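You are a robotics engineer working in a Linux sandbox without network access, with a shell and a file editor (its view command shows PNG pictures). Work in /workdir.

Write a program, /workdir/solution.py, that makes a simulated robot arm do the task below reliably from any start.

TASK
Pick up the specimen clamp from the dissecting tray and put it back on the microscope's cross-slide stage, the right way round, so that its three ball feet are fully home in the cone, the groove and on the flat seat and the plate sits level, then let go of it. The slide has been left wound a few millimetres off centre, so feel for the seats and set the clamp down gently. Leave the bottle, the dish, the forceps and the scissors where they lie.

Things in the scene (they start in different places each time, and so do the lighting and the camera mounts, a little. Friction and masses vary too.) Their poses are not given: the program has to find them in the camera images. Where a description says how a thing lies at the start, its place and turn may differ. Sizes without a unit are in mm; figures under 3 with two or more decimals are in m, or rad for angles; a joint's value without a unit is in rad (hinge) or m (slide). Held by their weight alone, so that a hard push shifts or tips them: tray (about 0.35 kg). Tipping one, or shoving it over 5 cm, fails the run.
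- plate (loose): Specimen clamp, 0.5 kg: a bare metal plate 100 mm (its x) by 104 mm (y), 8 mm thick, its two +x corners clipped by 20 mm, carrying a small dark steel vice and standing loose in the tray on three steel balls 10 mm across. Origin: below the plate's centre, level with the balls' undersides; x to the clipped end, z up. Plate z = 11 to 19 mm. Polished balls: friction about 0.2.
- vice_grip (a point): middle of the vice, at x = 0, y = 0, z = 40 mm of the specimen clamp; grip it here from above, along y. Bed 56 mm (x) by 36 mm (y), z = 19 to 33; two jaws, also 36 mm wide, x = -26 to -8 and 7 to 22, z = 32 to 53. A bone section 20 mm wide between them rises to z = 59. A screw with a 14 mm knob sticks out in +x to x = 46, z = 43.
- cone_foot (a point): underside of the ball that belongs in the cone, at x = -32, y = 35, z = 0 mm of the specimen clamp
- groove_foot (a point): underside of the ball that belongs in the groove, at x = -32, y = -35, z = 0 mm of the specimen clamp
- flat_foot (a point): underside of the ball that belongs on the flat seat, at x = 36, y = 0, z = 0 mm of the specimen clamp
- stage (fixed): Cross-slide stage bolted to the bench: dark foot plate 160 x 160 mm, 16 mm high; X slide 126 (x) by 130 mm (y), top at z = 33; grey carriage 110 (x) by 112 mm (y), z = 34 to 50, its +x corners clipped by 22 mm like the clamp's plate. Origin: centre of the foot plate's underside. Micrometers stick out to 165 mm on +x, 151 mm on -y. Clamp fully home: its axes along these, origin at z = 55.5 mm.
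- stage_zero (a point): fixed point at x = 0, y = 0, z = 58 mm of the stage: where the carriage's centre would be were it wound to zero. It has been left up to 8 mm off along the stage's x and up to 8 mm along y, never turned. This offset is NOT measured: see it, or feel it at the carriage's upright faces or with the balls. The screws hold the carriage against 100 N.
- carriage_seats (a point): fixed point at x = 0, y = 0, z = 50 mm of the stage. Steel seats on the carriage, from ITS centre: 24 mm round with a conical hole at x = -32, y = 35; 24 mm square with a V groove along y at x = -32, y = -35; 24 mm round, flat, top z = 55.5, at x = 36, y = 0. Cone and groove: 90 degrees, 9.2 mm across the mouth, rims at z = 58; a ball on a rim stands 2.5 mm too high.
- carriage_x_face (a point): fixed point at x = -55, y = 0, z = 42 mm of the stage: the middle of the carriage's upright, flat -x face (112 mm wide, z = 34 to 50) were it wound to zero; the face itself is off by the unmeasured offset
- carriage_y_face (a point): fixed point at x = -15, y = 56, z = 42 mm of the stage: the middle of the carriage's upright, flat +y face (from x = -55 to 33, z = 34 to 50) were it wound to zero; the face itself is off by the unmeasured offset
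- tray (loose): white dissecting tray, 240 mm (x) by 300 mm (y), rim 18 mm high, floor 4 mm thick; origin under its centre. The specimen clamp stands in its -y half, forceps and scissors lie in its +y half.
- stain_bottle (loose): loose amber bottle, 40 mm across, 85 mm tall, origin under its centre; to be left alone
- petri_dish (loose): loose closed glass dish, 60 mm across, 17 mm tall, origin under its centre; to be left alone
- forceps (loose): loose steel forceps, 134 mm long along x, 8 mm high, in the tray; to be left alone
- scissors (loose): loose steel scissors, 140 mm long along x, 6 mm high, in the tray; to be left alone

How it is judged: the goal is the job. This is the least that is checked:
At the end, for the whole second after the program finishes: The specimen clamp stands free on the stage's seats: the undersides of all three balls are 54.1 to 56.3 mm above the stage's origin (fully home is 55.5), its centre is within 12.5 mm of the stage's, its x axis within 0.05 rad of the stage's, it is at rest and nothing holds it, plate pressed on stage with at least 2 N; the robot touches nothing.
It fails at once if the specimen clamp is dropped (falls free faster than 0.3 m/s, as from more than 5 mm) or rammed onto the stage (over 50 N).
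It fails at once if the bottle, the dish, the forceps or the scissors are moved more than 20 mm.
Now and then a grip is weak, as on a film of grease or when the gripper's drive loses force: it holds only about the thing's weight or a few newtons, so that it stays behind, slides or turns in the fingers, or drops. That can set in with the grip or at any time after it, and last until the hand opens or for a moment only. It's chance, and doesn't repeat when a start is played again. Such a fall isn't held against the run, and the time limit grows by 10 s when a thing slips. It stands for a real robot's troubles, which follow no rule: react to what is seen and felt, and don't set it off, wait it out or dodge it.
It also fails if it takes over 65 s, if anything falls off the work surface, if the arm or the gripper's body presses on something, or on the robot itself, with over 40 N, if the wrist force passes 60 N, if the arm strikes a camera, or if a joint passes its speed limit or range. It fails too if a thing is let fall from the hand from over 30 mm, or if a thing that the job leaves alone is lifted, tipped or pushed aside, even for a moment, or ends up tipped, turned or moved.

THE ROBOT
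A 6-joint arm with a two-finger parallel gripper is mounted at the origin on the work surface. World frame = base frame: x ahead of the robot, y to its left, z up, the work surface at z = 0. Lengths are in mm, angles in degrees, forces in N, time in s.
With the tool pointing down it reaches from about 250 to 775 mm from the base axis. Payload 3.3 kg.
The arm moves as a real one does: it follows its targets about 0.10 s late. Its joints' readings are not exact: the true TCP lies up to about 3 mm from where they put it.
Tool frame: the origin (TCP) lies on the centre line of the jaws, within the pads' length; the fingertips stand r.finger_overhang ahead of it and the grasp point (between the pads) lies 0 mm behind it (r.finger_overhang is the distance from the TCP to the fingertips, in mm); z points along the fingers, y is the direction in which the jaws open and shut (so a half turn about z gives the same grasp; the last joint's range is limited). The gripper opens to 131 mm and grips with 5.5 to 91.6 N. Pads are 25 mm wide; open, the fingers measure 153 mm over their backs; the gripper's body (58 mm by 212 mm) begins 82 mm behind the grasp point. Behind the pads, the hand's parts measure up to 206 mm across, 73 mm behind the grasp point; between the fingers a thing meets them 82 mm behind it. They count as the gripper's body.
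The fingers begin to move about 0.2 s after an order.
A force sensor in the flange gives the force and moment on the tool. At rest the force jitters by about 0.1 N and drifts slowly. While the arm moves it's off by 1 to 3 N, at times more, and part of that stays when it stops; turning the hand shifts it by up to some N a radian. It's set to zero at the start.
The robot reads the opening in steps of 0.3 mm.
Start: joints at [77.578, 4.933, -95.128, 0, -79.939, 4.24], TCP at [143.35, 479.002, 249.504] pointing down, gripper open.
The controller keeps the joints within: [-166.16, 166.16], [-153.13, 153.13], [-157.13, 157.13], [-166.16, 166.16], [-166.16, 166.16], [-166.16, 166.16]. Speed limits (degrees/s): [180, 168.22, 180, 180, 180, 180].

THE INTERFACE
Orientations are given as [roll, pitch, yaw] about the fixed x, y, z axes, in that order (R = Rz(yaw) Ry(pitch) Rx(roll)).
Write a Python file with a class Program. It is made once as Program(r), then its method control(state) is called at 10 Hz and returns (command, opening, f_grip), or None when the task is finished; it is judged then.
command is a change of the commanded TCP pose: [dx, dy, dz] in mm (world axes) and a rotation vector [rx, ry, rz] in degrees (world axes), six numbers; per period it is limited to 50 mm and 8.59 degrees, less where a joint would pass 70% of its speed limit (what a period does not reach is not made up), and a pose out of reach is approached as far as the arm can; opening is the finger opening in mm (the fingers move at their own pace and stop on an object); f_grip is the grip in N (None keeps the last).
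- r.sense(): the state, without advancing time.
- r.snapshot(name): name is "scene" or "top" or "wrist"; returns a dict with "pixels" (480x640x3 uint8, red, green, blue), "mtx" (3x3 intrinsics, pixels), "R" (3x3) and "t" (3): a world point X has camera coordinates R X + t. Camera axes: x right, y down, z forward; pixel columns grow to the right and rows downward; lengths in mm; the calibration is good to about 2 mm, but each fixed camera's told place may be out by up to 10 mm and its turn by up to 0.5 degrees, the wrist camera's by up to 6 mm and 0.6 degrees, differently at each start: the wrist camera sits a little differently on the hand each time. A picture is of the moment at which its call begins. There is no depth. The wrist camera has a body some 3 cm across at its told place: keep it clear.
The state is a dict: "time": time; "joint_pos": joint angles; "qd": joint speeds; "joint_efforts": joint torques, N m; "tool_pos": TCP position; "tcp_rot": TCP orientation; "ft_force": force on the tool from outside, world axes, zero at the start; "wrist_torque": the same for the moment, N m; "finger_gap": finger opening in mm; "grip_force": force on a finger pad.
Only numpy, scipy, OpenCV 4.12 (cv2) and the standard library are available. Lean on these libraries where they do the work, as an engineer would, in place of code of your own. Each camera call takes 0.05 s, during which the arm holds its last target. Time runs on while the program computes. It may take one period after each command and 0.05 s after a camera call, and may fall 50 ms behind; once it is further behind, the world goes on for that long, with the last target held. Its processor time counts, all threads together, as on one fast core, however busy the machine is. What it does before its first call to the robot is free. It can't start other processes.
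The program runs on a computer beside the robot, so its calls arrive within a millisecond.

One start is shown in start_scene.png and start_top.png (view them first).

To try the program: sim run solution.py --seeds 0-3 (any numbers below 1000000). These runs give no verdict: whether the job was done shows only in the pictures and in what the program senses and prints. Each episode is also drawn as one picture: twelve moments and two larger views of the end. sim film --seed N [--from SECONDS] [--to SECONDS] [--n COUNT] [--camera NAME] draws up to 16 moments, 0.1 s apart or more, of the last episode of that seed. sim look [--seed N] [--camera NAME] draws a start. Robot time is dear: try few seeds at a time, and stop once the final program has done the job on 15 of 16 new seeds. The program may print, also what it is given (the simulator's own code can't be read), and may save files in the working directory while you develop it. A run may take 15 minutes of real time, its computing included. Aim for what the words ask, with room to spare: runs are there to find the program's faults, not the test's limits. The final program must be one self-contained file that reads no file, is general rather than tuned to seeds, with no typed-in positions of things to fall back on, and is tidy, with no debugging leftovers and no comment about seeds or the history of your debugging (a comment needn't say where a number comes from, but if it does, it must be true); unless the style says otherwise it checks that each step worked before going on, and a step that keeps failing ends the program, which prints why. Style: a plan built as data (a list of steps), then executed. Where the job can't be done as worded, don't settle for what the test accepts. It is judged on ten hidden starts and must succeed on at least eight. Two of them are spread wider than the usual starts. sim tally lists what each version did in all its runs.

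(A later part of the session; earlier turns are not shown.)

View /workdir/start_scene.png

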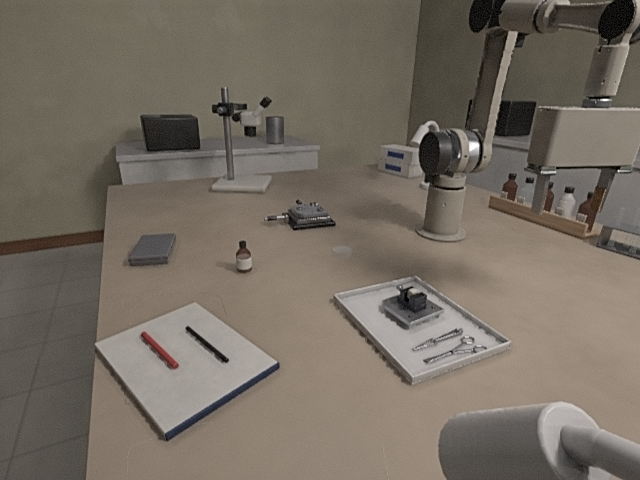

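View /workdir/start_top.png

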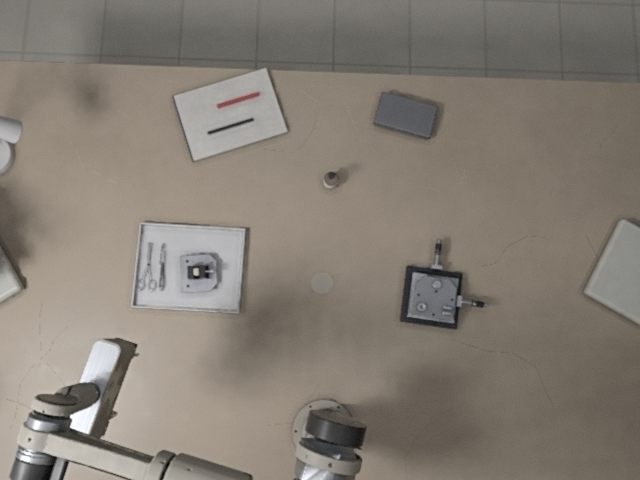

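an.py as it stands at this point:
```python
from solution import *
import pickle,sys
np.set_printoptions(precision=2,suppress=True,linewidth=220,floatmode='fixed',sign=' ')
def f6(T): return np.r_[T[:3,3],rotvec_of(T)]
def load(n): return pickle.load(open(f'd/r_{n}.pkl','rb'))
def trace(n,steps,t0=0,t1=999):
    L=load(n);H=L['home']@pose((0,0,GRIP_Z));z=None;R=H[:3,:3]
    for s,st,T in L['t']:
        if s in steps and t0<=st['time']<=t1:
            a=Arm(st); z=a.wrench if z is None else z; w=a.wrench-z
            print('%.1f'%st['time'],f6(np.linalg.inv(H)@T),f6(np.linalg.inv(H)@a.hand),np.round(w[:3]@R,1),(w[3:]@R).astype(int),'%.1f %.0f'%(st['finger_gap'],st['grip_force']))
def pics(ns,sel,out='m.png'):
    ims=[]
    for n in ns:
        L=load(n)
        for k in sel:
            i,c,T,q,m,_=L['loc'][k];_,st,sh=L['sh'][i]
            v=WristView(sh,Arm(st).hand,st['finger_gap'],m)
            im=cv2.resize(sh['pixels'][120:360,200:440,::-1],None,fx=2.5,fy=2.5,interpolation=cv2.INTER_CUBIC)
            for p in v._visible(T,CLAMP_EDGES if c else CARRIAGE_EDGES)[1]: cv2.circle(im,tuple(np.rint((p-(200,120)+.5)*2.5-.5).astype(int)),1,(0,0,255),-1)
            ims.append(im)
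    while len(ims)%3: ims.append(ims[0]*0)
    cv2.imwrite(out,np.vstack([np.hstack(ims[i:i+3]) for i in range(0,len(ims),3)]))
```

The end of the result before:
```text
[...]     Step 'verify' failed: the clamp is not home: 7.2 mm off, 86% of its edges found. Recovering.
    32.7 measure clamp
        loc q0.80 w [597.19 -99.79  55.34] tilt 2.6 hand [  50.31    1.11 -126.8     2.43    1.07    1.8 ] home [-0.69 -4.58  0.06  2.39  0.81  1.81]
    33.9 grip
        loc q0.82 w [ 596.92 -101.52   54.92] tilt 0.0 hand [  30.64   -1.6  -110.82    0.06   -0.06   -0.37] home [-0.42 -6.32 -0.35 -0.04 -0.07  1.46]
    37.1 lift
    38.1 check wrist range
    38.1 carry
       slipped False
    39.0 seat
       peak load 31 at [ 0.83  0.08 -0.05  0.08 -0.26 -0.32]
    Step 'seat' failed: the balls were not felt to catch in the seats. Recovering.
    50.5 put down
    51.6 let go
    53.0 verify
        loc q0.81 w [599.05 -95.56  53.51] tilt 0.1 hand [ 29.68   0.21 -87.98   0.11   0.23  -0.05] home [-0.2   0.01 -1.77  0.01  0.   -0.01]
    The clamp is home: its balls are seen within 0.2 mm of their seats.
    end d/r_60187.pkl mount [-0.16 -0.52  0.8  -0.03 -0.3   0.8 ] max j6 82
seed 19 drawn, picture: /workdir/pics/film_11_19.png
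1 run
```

```bash
cd /workdir; python3 -c "
from an import *
trace(60568,['seat'],32.5,38.5);print();trace(60187,['seat'],20,26.5)" | cut -c1-135
```

```text
32.5 [-0.01  0.00  3.20  0.00  0.00 -0.00] [-0.02  0.29  4.69  0.00 -0.05 -0.01] [ 0.00  0.00  0.00] [ 0  0  0] 35.4 70
32.6 [-0.01  0.00  2.75  0.00  0.00 -0.00] [-0.06  0.23  3.53  0.00 -0.04 -0.01] [ 0.30 -0.90  0.30] [-17   1  -8] 35.4 70
32.7 [-0.00  0.00  2.30  0.00  0.00 -0.00] [-0.09  0.26  2.94  0.00 -0.03 -0.01] [ 0.10 -0.50  0.30] [-7 -3 -7] 35.4 70
32.8 [-0.00  0.00  1.85  0.00  0.00 -0.00] [ 0.03  0.28  2.65  0.01 -0.05 -0.01] [ 0.00 -0.50  0.70] [-5  5 -7] 35.4 70
32.9 [-0.00  0.00  1.40  0.00  0.00 -0.00] [ 0.06  0.27  2.27  0.01 -0.06 -0.01] [-0.20 -0.70  0.60] [-7 14 -5] 35.4 70
33.0 [-0.00  0.00  0.95  0.00  0.00 -0.00] [ 0.04  0.22  1.80  0.01 -0.06 -0.02] [-0.50 -0.80  0.80] [ 1  5 -6] 35.4 70
33.1 [-0.00  0.00  0.50  0.00  0.00 -0.00] [-0.02  0.26  1.27  0.01 -0.05 -0.01] [-0.30 -0.40  1.10] [ 4  8 -6] 35.4 70
33.2 [-0.00  0.00  0.05  0.00  0.00 -0.00] [-0.02  0.24  0.79  0.00 -0.04 -0.01] [ 0.10 -0.00  0.90] [ 0  0 -5] 35.4 70
33.3 [ 0.00 -0.00 -0.40  0.00  0.00 -0.00] [ 0.00  0.24  0.40  0.00 -0.05 -0.01] [ 0.20 -0.10  0.70] [ 3 -3  5] 35.4 70
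33.4 [ 0.00 -0.00 -0.85  0.00  0.00 -0.00] [ 0.01  0.23 -0.05  0.00 -0.05 -0.01] [ 0.50 -0.50  1.20] [-49 -14   0] 35.4 70
33.5 [ 0.00 -0.00 -1.30  0.00  0.00 -0.00] [ 0.10  0.25 -0.27  0.00 -0.06 -0.01] [-0.20 -1.50  4.00] [-291  104   30] 35.4 70
33.6 [ 0.00 -0.00 -1.45  0.00  0.00 -0.00] [ 0.15  0.20 -0.33  0.00 -0.07 -0.01] [-0.60 -2.10  6.00] [-362  263   34] 35.4 70
33.7 [ 0.00 -0.00 -1.60  0.00  0.00 -0.00] [ 0.19  0.22 -0.35  0.00 -0.08 -0.01] [-1.20 -2.30  7.80] [-414  386   30] 35.4 70
33.8 [ 0.21 -0.02 -1.82  0.00  0.02  0.00] [ 0.20  0.22 -0.47  0.00 -0.07 -0.01] [-1.40 -2.40 11.70] [-456  480   25] 35.4 70
33.9 [ 0.25  0.18 -1.88  0.00  0.03  0.00] [ 0.21  0.16 -0.58  0.00 -0.07 -0.02] [-1.40 -1.80 16.50] [-258  500   19] 35.4 70
34.0 [ 0.00  0.49 -1.75 -0.00  0.03  0.00] [ 0.21  0.13 -0.56  0.00 -0.07 -0.02] [-1.50 -2.00 16.50] [-270  500   23] 35.4 70
34.1 [-0.56  0.63 -1.61 -0.00  0.02  0.01] [ 0.19  0.14 -0.57  0.00 -0.07 -0.02] [-2.00 -1.70 16.70] [-272  498   20] 35.4 70
34.2 [-1.34  0.42 -1.46 -0.00 -0.05  0.01] [ 0.20  0.13 -0.67  0.00 -0.08 -0.02] [-2.40 -2.00 24.20] [-292  647   40] 35.4 70
34.3 [-2.01 -0.24 -1.01 -0.00 -0.12  0.01] [ 0.18  0.09 -0.74  0.01 -0.15 -0.01] [-1.50 -1.60 26.60] [-210  498    7] 35.4 70
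34.4 [-2.31 -1.21 -0.50 -0.00 -0.17  0.01] [ 0.04  0.01 -0.71  0.03 -0.30 -0.02] [ 2.20 -0.70 21.70] [ -65 -177  -59] 35.4 70
34.5 [-1.84 -2.26 -0.17 -0.00 -0.10 -0.00] [-0.04 -0.31 -0.65  0.05 -0.36 -0.03] [  2.90   3.90  18.70] [1009 -357 -177] 35.4 70
34.6 [-0.71 -2.74  0.05 -0.00 -0.02 -0.03] [-0.03 -0.58 -0.65  0.07 -0.35 -0.01] [  2.10   7.20  19.40] [1749 -214 -271] 35.4 70
34.7 [ 0.58 -2.35  0.29 -0.00  0.03 -0.07] [ 0.06 -0.70 -0.52  0.10 -0.32 -0.02] [-1.00  5.90 13.00] [1479  452 -223] 35.4 70
34.8 [ 1.59 -1.52  0.27 -0.00  0.08 -0.11] [ 0.23 -0.71 -0.54  0.07 -0.15 -0.03] [-4.10  5.00 14.40] [1252 1142 -197] 35.4 70
34.9 [ 2.00 -0.25  0.32 -0.00  0.10 -0.14] [ 0.39 -0.69 -0.61  0.03  0.04 -0.05] [-7.70  3.50 17.20] [ 937 1793 -169] 35.4 70
35.0 [ 1.47  1.08  0.49  0.00  0.01 -0.17] [ 0.56 -0.71 -0.56  0.02  0.08 -0.16] [-8.00  2.70 17.20] [ 734 1914  -41] 35.4 70
35.1 [ 0.37  2.09  0.66  0.00 -0.05 -0.17] [ 0.54 -0.68 -0.58  0.02  0.09 -0.29] [-6.90  2.60 17.20] [  676  1714    43] 35.4 70
35.2 [-0.96  2.66  0.82  0.00 -0.09 -0.16] [ 0.41 -0.59 -0.63  0.01  0.08 -0.39] [-2.30 -0.80 18.00] [-104  537   33] 35.4 70
35.3 [-2.32  2.80  1.03  0.00 -0.19 -0.15] [ 0.20 -0.44 -0.61  0.02 -0.09 -0.40] [ 0.70 -1.40 15.70] [-268 -184  140] 35.4 70
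35.4 [-3.66  2.24  1.14  0.00 -0.28 -0.13] [-0.10 -0.43 -0.52  0.03 -0.34 -0.38] [ 6.30 -0.60 11.50] [ -133 -1231   181] 35.4 70
35.5 [-4.04  0.93  1.06  0.00 -0.22 -0.09] [-0.38 -0.45 -0.31  0.07 -0.55 -0.37] [ 9.60  0.30  8.70] [   72 -2045   185] 35.4 70
35.6 [-3.36 -0.47  0.88  0.00 -0.16 -0.05] [-0.48 -0.49 -0.24  0.08 -0.57 -0.29] [ 9.90  0.80  8.20] [  276 -2123   102] 35.4 70
35.7 [-2.04 -1.44  0.67  0.00 -0.11 -0.03] [-0.50 -0.45 -0.24  0.08 -0.57 -0.15] [ 9.50  1.90  8.70] [  540 -1996   -16] 35.4 70
35.8 [-0.43 -1.78  0.49  0.00 -0.04 -0.03] [-0.30 -0.62 -0.29  0.08 -0.53 -0.06] [ 3.50  3.60  7.80] [ 901 -565  -91] 35.4 70
35.9 [ 1.01 -1.67  0.26  0.00  0.05 -0.04] [-0.04 -0.72 -0.48  0.05 -0.30 -0.02] [ 0.10  3.70  9.60] [1165  160 -170] 35.4 70
36.0 [ 2.25 -0.96  0.11  0.00  0.09 -0.07] [ 0.29 -0.74 -0.50  0.00  0.02 -0.02] [-4.40  3.30 11.80] [ 955 1020 -160] 35.4 70
36.1 [ 2.73  0.39  0.07  0.00  0.03 -0.10] [ 0.69 -0.69 -0.52 -0.03  0.21 -0.02] [-8.50  1.50 16.20] [ 483 1930 -151] 35.4 70
36.2 [ 2.12  1.84  0.20  0.00 -0.08 -0.12] [ 0.85 -0.65 -0.50 -0.04  0.23 -0.12] [-7.90  1.00 16.60] [ 410 1901  -11] 35.4 70
36.3 [ 0.95  2.96  0.35  0.00 -0.14 -0.12] [ 0.89 -0.69 -0.47 -0.04  0.22 -0.26] [-7.20  1.20 16.70] [  421  1746    78] 35.4 70
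36.4 [-0.60  3.57  0.49  0.00 -0.20 -0.10] [ 0.62 -0.43 -0.57 -0.04  0.18 -0.35] [-3.80 -1.90 16.70] [-357  824   26] 35.4 70
36.5 [-2.22  3.54  0.65  0.00 -0.32 -0.10] [ 0.20 -0.30 -0.60 -0.03 -0.03 -0.36] [ 1.20 -2.00 13.40] [-383 -154  139] 35.4 70
36.6 [-3.57  2.84  0.66  0.00 -0.34 -0.08] [-0.15 -0.31 -0.50 -0.00 -0.32 -0.35] [ 6.60 -0.80  9.20] [ -179 -1364   168] 35.4 70
36.7 [-3.99  1.40  0.49  0.00 -0.30 -0.05] [-0.43 -0.35 -0.26  0.03 -0.49 -0.34] [ 9.20 -0.10  7.30] [  -32 -2124   165] 35.4 70
36.8 [-3.39 -0.13  0.26  0.00 -0.32 -0.01] [-0.56 -0.37 -0.20  0.04 -0.53 -0.24] [ 9.50  0.60  8.10] [  188 -2077    67] 35.4 70
36.9 [-2.04 -1.24  0.06  0.00 -0.28  0.00] [-0.55 -0.34 -0.20  0.04 -0.53 -0.10] [ 9.40  2.10  8.50] [  464 -1954   -45] 35.4 70
37.0 [-0.29 -1.63 -0.14  0.00 -0.20 -0.00] [-0.41 -0.65 -0.17  0.05 -0.53 -0.02] [ 3.10  3.40  6.40] [ 874 -495  -89] 35.4 70
37.1 [ 1.28 -1.55 -0.42  0.00 -0.11 -0.02] [-0.02 -0.81 -0.44  0.03 -0.35 -0.01] [-0.60  4.10 10.20] [1243  402 -168] 35.4 70
37.2 [ 2.63 -0.72 -0.55  0.00 -0.03 -0.04] [ 0.34 -0.78 -0.53 -0.01 -0.05 -0.01] [-5.80  3.00 14.10] [ 975 1523 -193] 35.4 70
37.3 [ 3.10  0.76 -0.52  0.00 -0.01 -0.08] [ 0.76 -0.72 -0.52 -0.05  0.17 -0.00] [-9.70  2.00 18.20] [ 665 2346 -176] 35.4 70
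37.4 [ 2.40  2.31 -0.31  0.00 -0.06 -0.11] [ 0.99 -0.67 -0.46 -0.07  0.23 -0.11] [-9.80  1.50 18.30] [ 489 2377  -25] 35.4 70
37.5 [ 1.04  3.42 -0.10  0.00 -0.11 -0.11] [ 1.00 -0.66 -0.46 -0.07  0.23 -0.25] [-8.40 -0.80 18.20] [   48  2077    49] 35.4 70
37.6 [-0.56  3.88  0.11  0.00 -0.15 -0.10] [ 0.71 -0.37 -0.49 -0.08  0.22 -0.33] [-3.00 -2.30 16.10] [-255  742   30] 35.4 70
37.7 [-2.09  3.86  0.23  0.00 -0.22 -0.10] [ 0.22 -0.20 -0.61 -0.06  0.06 -0.35] [ 1.00 -3.00 13.90] [-486 -190  144] 35.4 70
37.8 [-3.42  3.10  0.27  0.00 -0.27 -0.07] [-0.08 -0.27 -0.52 -0.03 -0.19 -0.34] [ 6.10 -2.00 10.30] [ -303 -1293   155] 35.4 70
37.9 [-3.87  1.65  0.15  0.00 -0.26 -0.05] [-0.32 -0.29 -0.34  0.01 -0.39 -0.34] [ 9.60 -1.60  8.40] [ -208 -2054   151] 35.4 70
38.0 [-3.19  0.10 -0.04  0.00 -0.22 -0.02] [-0.49 -0.28 -0.27  0.02 -0.43 -0.23] [ 9.90  0.20  8.00] [   69 -2127    65] 35.4 70
38.1 [-1.83 -0.97 -0.25  0.00 -0.17 -0.00] [-0.46 -0.30 -0.26  0.02 -0.44 -0.09] [ 8.90  1.80  8.80] [  540 -1921   -44] 35.4 70
38.2 [-0.19 -1.37 -0.43  0.00 -0.13 -0.01] [-0.21 -0.67 -0.26  0.03 -0.42 -0.03] [ 3.20  3.20  7.00] [1001 -426 -120] 35.4 70
38.3 [ 1.37 -1.31 -0.69  0.00  0.00 -0.03] [ 0.03 -0.76 -0.46  0.02 -0.21 -0.01] [-0.20  4.10  9.50] [1195  363 -175] 35.4 70
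38.4 [ 2.71 -0.50 -0.86  0.00  0.11 -0.06] [ 0.44 -0.74 -0.51 -0.03  0.10 -0.02] [-5.90  2.70 15.10] [ 881 1516 -187] 35.4 70

20.1 [-3.00 -4.50  2.07  0.00  2.00 -0.00] [-2.99 -4.29  2.90  0.01  1.95 -0.01] [ 0.00  0.00  0.00] [ 0  0  0] 35.4 70
20.2 [-3.00 -4.50  1.62  0.00  2.00 -0.00] [-2.96 -4.28  2.49  0.01  1.94 -0.01] [ 0.10  0.30  0.00] [-5 -5 -9] 35.4 70
20.3 [-3.00 -4.50  1.17  0.00  2.00 -0.00] [-2.98 -4.28  2.03  0.01  1.95 -0.01] [ 0.00  0.20  0.10] [ -2   3 -11] 35.4 70
20.4 [-3.00 -4.50  0.72  0.00  2.00 -0.00] [-2.99 -4.28  1.52  0.01  1.95 -0.01] [-0.30  0.40  0.50] [-4  0 -8] 35.4 70
20.5 [-3.00 -4.50  0.27  0.00  2.00 -0.00] [-3.00 -4.28  1.08  0.01  1.95 -0.01] [ 0.20  0.50 -0.10] [  1  -4 -11] 35.4 70
20.6 [-3.00 -4.50 -0.18  0.00  2.00 -0.00] [-2.95 -4.27  0.73  0.01  1.94 -0.01] [-0.60  0.20  2.20] [  5 109 -14] 35.4 70
20.7 [-3.00 -4.50 -0.33  0.00  2.00 -0.00] [-2.86 -4.26  0.66  0.01  1.93 -0.01] [-0.60  0.10  3.80] [  0 166 -15] 35.4 70
20.8 [-3.00 -4.50 -0.48  0.00  2.00 -0.00] [-2.72 -4.25  0.63  0.02  1.91 -0.01] [-0.80  0.30  5.10] [ -1 235  -4] 35.4 70
20.9 [-3.00 -4.50 -0.63  0.00  2.00 -0.00] [-2.68 -4.25  0.54  0.01  1.91 -0.01] [-1.30  0.20  7.30] [   2  322    0] 35.4 70
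21.0 [-2.70 -4.41 -0.82 -0.00  1.98  0.00] [-2.61 -4.21  0.49  0.02  1.90 -0.01] [-1.40  0.30 10.60] [  12  441    9] 35.4 70
21.1 [-2.62 -4.00 -0.89 -0.00  1.97  0.01] [-2.61 -4.22  0.40  0.02  1.90 -0.01] [-1.80  0.00 14.40] [  35  567   14] 35.4 70
21.2 [-2.95 -3.53 -0.81 -0.00  1.95  0.01] [-2.55 -4.24  0.41  0.01  1.89 -0.01] [-1.50 -0.10 14.40] [  21  587   11] 35.4 70
21.3 [-3.63 -3.25 -0.73 -0.00  1.98  0.01] [-2.40 -4.18  0.38  0.02  1.86 -0.01] [-1.80  0.20 15.30] [  60  503    7] 35.4 70
21.4 [-4.59 -3.44 -0.60 -0.00  1.92  0.02] [-2.41 -4.22  0.23  0.02  1.85 -0.01] [-1.10  0.50 27.20] [ 209  535   35] 35.4 70
21.5 [-5.45 -4.16 -0.09 -0.00  1.86  0.03] [-2.45 -4.21  0.24  0.04  1.75 -0.02] [  1.00   0.50  25.80] [ 269  118   20] 35.4 70
21.6 [-5.69 -5.36  0.41 -0.00  1.85  0.04] [-2.60 -4.26  0.31  0.07  1.60 -0.02] [  4.70   1.10  20.20] [ 352 -733  -16] 35.4 70
21.7 [-4.85 -6.52  0.72 -0.00  1.90  0.04] [-2.98 -4.31  0.35  0.08  1.60  0.04] [  1.70   0.70  19.90] [207 -77 -84] 35.4 70
21.8 [-3.62 -7.44  1.02 -0.00  1.94  0.03] [-2.96 -4.58  0.34  0.08  1.60  0.14] [  0.60   3.70  19.50] [945 232 -32] 35.4 70
21.9 [-1.97 -7.49  1.30 -0.00  1.99  0.03] [-2.85 -5.28  0.45  0.08  1.64  0.15] [  0.20   2.30  11.50] [569 230 -39] 35.4 70
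22.0 [-0.29 -6.76  1.25 -0.00  2.07  0.03] [-2.34 -5.71  0.42  0.04  1.82  0.15] [-1.70 -0.30 12.90] [ 137  643   25] 35.4 70
22.1 [ 0.82 -5.27  1.27 -0.00  2.11  0.04] [-0.83 -5.48  0.36  0.02  1.91  0.15] [-2.80 -0.40 13.60] [ 133  663   21] 35.4 70
22.2 [ 0.84 -3.27  1.33 -0.00  2.03  0.04] [ 0.60 -5.18  0.34  0.02  1.90  0.09] [-1.70  0.50 13.50] [ 246  564    3] 35.4 70
22.3 [-0.13 -1.25  1.37 -0.00  2.02  0.05] [ 0.78 -4.79  0.39  0.02  1.89 -0.06] [ 0.70 -1.20 11.20] [-211 -113  -48] 35.4 70
22.4 [-2.09  0.02  1.33 -0.00  1.98  0.03] [ 0.51 -3.41  0.31  0.01  1.89 -0.11] [ 1.40 -1.20  8.90] [-213 -362  -62] 35.4 70
22.5 [-4.58  0.09  1.19 -0.00  1.91  0.02] [-0.55 -1.96  0.05  0.01  1.88 -0.12] [ 4.10 -1.00 14.10] [ -139 -1153  -111] 35.4 70
22.6 [-6.82 -1.27  1.29  0.00  1.72 -0.00] [-1.93 -1.53  0.25  0.05  1.65 -0.11] [  6.40   1.10  14.00] [  295 -1290   -38] 35.4 70
22.7 [-7.79 -3.61  1.35  0.00  1.73 -0.01] [-5.05 -2.18  0.46  0.06  1.64 -0.11] [  3.30   0.70  14.50] [ 122 -425  -32] 35.4 70
22.8 [-7.68 -6.34  1.42  0.00  1.82 -0.01] [-6.91 -2.68  0.46  0.05  1.72  0.02] [  1.30   3.50  14.90] [622  45 -67] 35.4 70
22.9 [-6.22 -8.75  1.51  0.00  1.90 -0.01] [-6.78 -4.21  0.44  0.05  1.73  0.12] [-0.10  4.30 15.50] [724 351 -57] 35.4 70
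23.0 [ -3.64 -10.14   1.62   0.00   1.96  -0.01] [-6.18 -6.49  0.51  0.06  1.73  0.14] [-1.30  3.10 10.50] [433 469 -62] 35.4 70
23.1 [ -0.57 -10.17   1.55   0.00   1.99  -0.01] [-4.48 -8.12  0.53  0.04  1.85  0.12] [-2.30  0.40 10.70] [121 661 -13] 35.4 70
23.2 [ 2.22 -8.69  1.49  0.00  1.98 -0.01] [-1.44 -8.23  0.42  0.03  1.88  0.10] [-2.90 -0.20 11.00] [-34 619  26] 35.4 70
23.3 [ 3.84 -5.84  1.45 -0.00  1.89  0.00] [ 1.45 -7.64  0.39  0.04  1.86  0.09] [-3.20 -0.60 13.30] [  91  759   50] 35.4 70
23.4 [ 3.74 -2.37  1.50 -0.00  1.82  0.01] [ 3.24 -6.76  0.40  0.05  1.78 -0.10] [-0.60 -2.20 11.80] [-390  191   18] 35.4 70
23.5 [ 1.95  0.71  1.47 -0.00  1.78  0.01] [ 3.02 -4.08  0.38  0.04  1.77 -0.16] [ 0.90 -1.60  8.30] [-200  -16  -37] 35.4 70
23.6 [-1.23  2.41  1.30 -0.00  1.84 -0.00] [ 2.04 -0.65  0.08  0.02  1.81 -0.14] [ 1.90 -2.60  8.90] [-455 -766  -60] 35.4 70
23.7 [-5.03  2.11  1.18  0.00  1.62 -0.02] [-0.37  1.51  0.12  0.01  1.75 -0.08] [ 4.50 -1.90 11.80] [ -346 -1134   -48] 35.4 70
23.8 [-8.08 -0.02  1.17  0.00  1.51 -0.04] [-3.76  1.57  0.55  0.04  1.53 -0.05] [  3.80   1.60  11.40] [ 261 -412  -36] 35.4 70
23.9 [-9.52 -3.31  1.09  0.00  1.69 -0.04] [-7.98  0.64  0.55  0.02  1.61 -0.02] [ 2.40  0.30  9.90] [ 154 -225  -36] 35.4 70
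24.0 [-9.16 -7.08  0.97  0.00  1.81 -0.04] [-9.30 -0.67  0.49  0.02  1.68  0.17] [-1.00  4.00 13.90] [733 594 -65] 35.4 70
24.1 [ -7.11 -10.10   1.00   0.00   1.91  -0.04] [-8.87 -3.74  0.45  0.03  1.68  0.22] [-0.00  3.80 11.80] [562 375 -59] 35.4 70
24.2 [ -3.69 -11.71   0.95   0.00   2.03  -0.04] [-8.02 -6.97  0.58  0.02  1.79  0.21] [-1.20  1.80  5.80] [195 396 -27] 35.4 70
24.3 [  0.04 -11.49   0.69   0.00   2.06  -0.04] [-4.86 -9.34  0.58 -0.01  1.99  0.14] [-2.30  0.90  6.10] [ 74 422 -10] 35.4 70
24.4 [ 3.06 -9.46  0.46  0.00  1.98 -0.03] [-0.04 -9.78  0.53 -0.01  1.96  0.06] [-1.90 -1.00  7.90] [-38 425  15] 35.4 70
24.5 [ 4.70 -6.19  0.29  0.00  1.93 -0.03] [ 3.34 -9.12  0.49  0.00  1.91 -0.02] [-1.80 -0.40  8.30] [ 100  451   24] 35.4 70
24.6 [ 4.45 -2.49  0.13  0.00  1.91 -0.03] [ 5.14 -7.83  0.51  0.00  1.84 -0.23] [-0.00 -1.80  7.70] [-388   86    8] 35.4 70
24.7 [ 2.44  0.57 -0.06  0.00  1.91 -0.03] [ 4.91 -4.24  0.49 -0.00  1.83 -0.23] [ 0.50 -0.80  5.50] [-189    1  -26] 35.4 70
24.8 [-0.83  2.24 -0.35  0.00  1.96 -0.04] [ 3.64 -0.37  0.12 -0.03  1.89 -0.14] [ 2.60 -2.20 11.90] [-487 -727  -50] 35.4 70
24.9 [-4.54  1.96 -0.36  0.00  1.83 -0.05] [ 0.66  1.67  0.01 -0.04  1.89 -0.07] [ 5.10 -2.00 13.30] [ -377 -1244    -3] 35.4 70
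25.0 [-7.56 -0.17 -0.31  0.00  1.72 -0.06] [-2.62  1.70  0.40 -0.00  1.72 -0.07] [  5.00   1.00  13.40] [ 274 -830  -48] 35.4 70
25.1 [-9.02 -3.49 -0.28  0.00  1.80 -0.06] [-6.72  0.80  0.47 -0.02  1.78 -0.03] [  2.30   1.40  13.30] [ 197 -414  -49] 35.4 70
25.2 [-8.77 -7.21 -0.23  0.00  1.78 -0.07] [-8.66 -0.59  0.47 -0.02  1.86  0.15] [  0.60   3.60  12.90] [738  88 -53] 35.4 70
25.3 [ -6.69 -10.26  -0.21   0.00   1.81  -0.06] [-8.60 -3.48  0.44 -0.01  1.88  0.20] [-0.60  4.40 13.10] [679 275 -37] 35.4 70
25.4 [ -3.38 -11.83  -0.17   0.00   1.79  -0.05] [-7.81 -6.54  0.49 -0.00  1.87  0.18] [-2.80  2.10  9.40] [321 652 -29] 35.4 70
25.5 [  0.23 -11.60  -0.26   0.00   1.74  -0.05] [-4.44 -8.14  0.55  0.03  1.74  0.16] [-3.20  0.70  8.10] [106 637  -1] 35.4 70
25.6 [ 3.21 -9.58 -0.41  0.00  1.64 -0.05] [-0.30 -8.50  0.40  0.04  1.67  0.10] [-3.30 -0.60 11.40] [ 160  788   42] 35.4 70
25.7 [ 4.78 -6.29 -0.44  0.00  1.59 -0.04] [ 3.02 -7.86  0.39  0.06  1.59  0.04] [-3.10 -0.50 12.60] [ 175  887   74] 35.4 70
25.8 [ 4.50 -2.59 -0.43  0.00  1.60 -0.02] [ 4.99 -6.92  0.41  0.05  1.51 -0.17] [-1.30 -3.20 13.20] [-439  604   25] 35.4 70
25.9 [ 2.48  0.41 -0.40  0.00  1.67 -0.03] [ 5.06 -4.42  0.41  0.01  1.49 -0.21] [-1.20 -2.10 11.10] [-295  415   14] 35.4 70
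26.0 [-0.87  2.03 -0.46  0.00  1.69 -0.03] [ 4.31 -1.38  0.21  0.00  1.51 -0.19] [-0.60 -1.80 14.20] [-388  171    4] 35.4 70
26.1 [-4.67  1.75 -0.39  0.00  1.63 -0.03] [ 1.14  0.30 -0.24 -0.03  1.63 -0.16] [ 3.90 -0.20 12.30] [ -125 -1248   -34] 35.4 70
26.2 [-7.82 -0.30 -0.37  0.00  1.38 -0.04] [-1.50  0.33  0.17  0.02  1.39 -0.15] [  8.00   0.90  12.00] [   92 -1512   -34] 35.4 70
26.3 [-9.07 -3.64 -0.40  0.00  1.50 -0.04] [-5.56 -0.50  0.55  0.02  1.38 -0.13] [  3.00   0.60  12.70] [ 215 -262  -52] 35.4 70
26.4 [-8.75 -7.37 -0.42  0.00  1.65 -0.05] [-7.43 -1.86  0.46  0.01  1.48  0.06] [-1.00  3.90 15.30] [874 628 -94] 35.4 70
26.5 [ -6.69 -10.41  -0.32   0.00   1.76  -0.05] [-7.01 -4.88  0.43  0.02  1.48  0.11] [  0.00   4.10  14.10] [ 906  474 -121] 35.4 70
```

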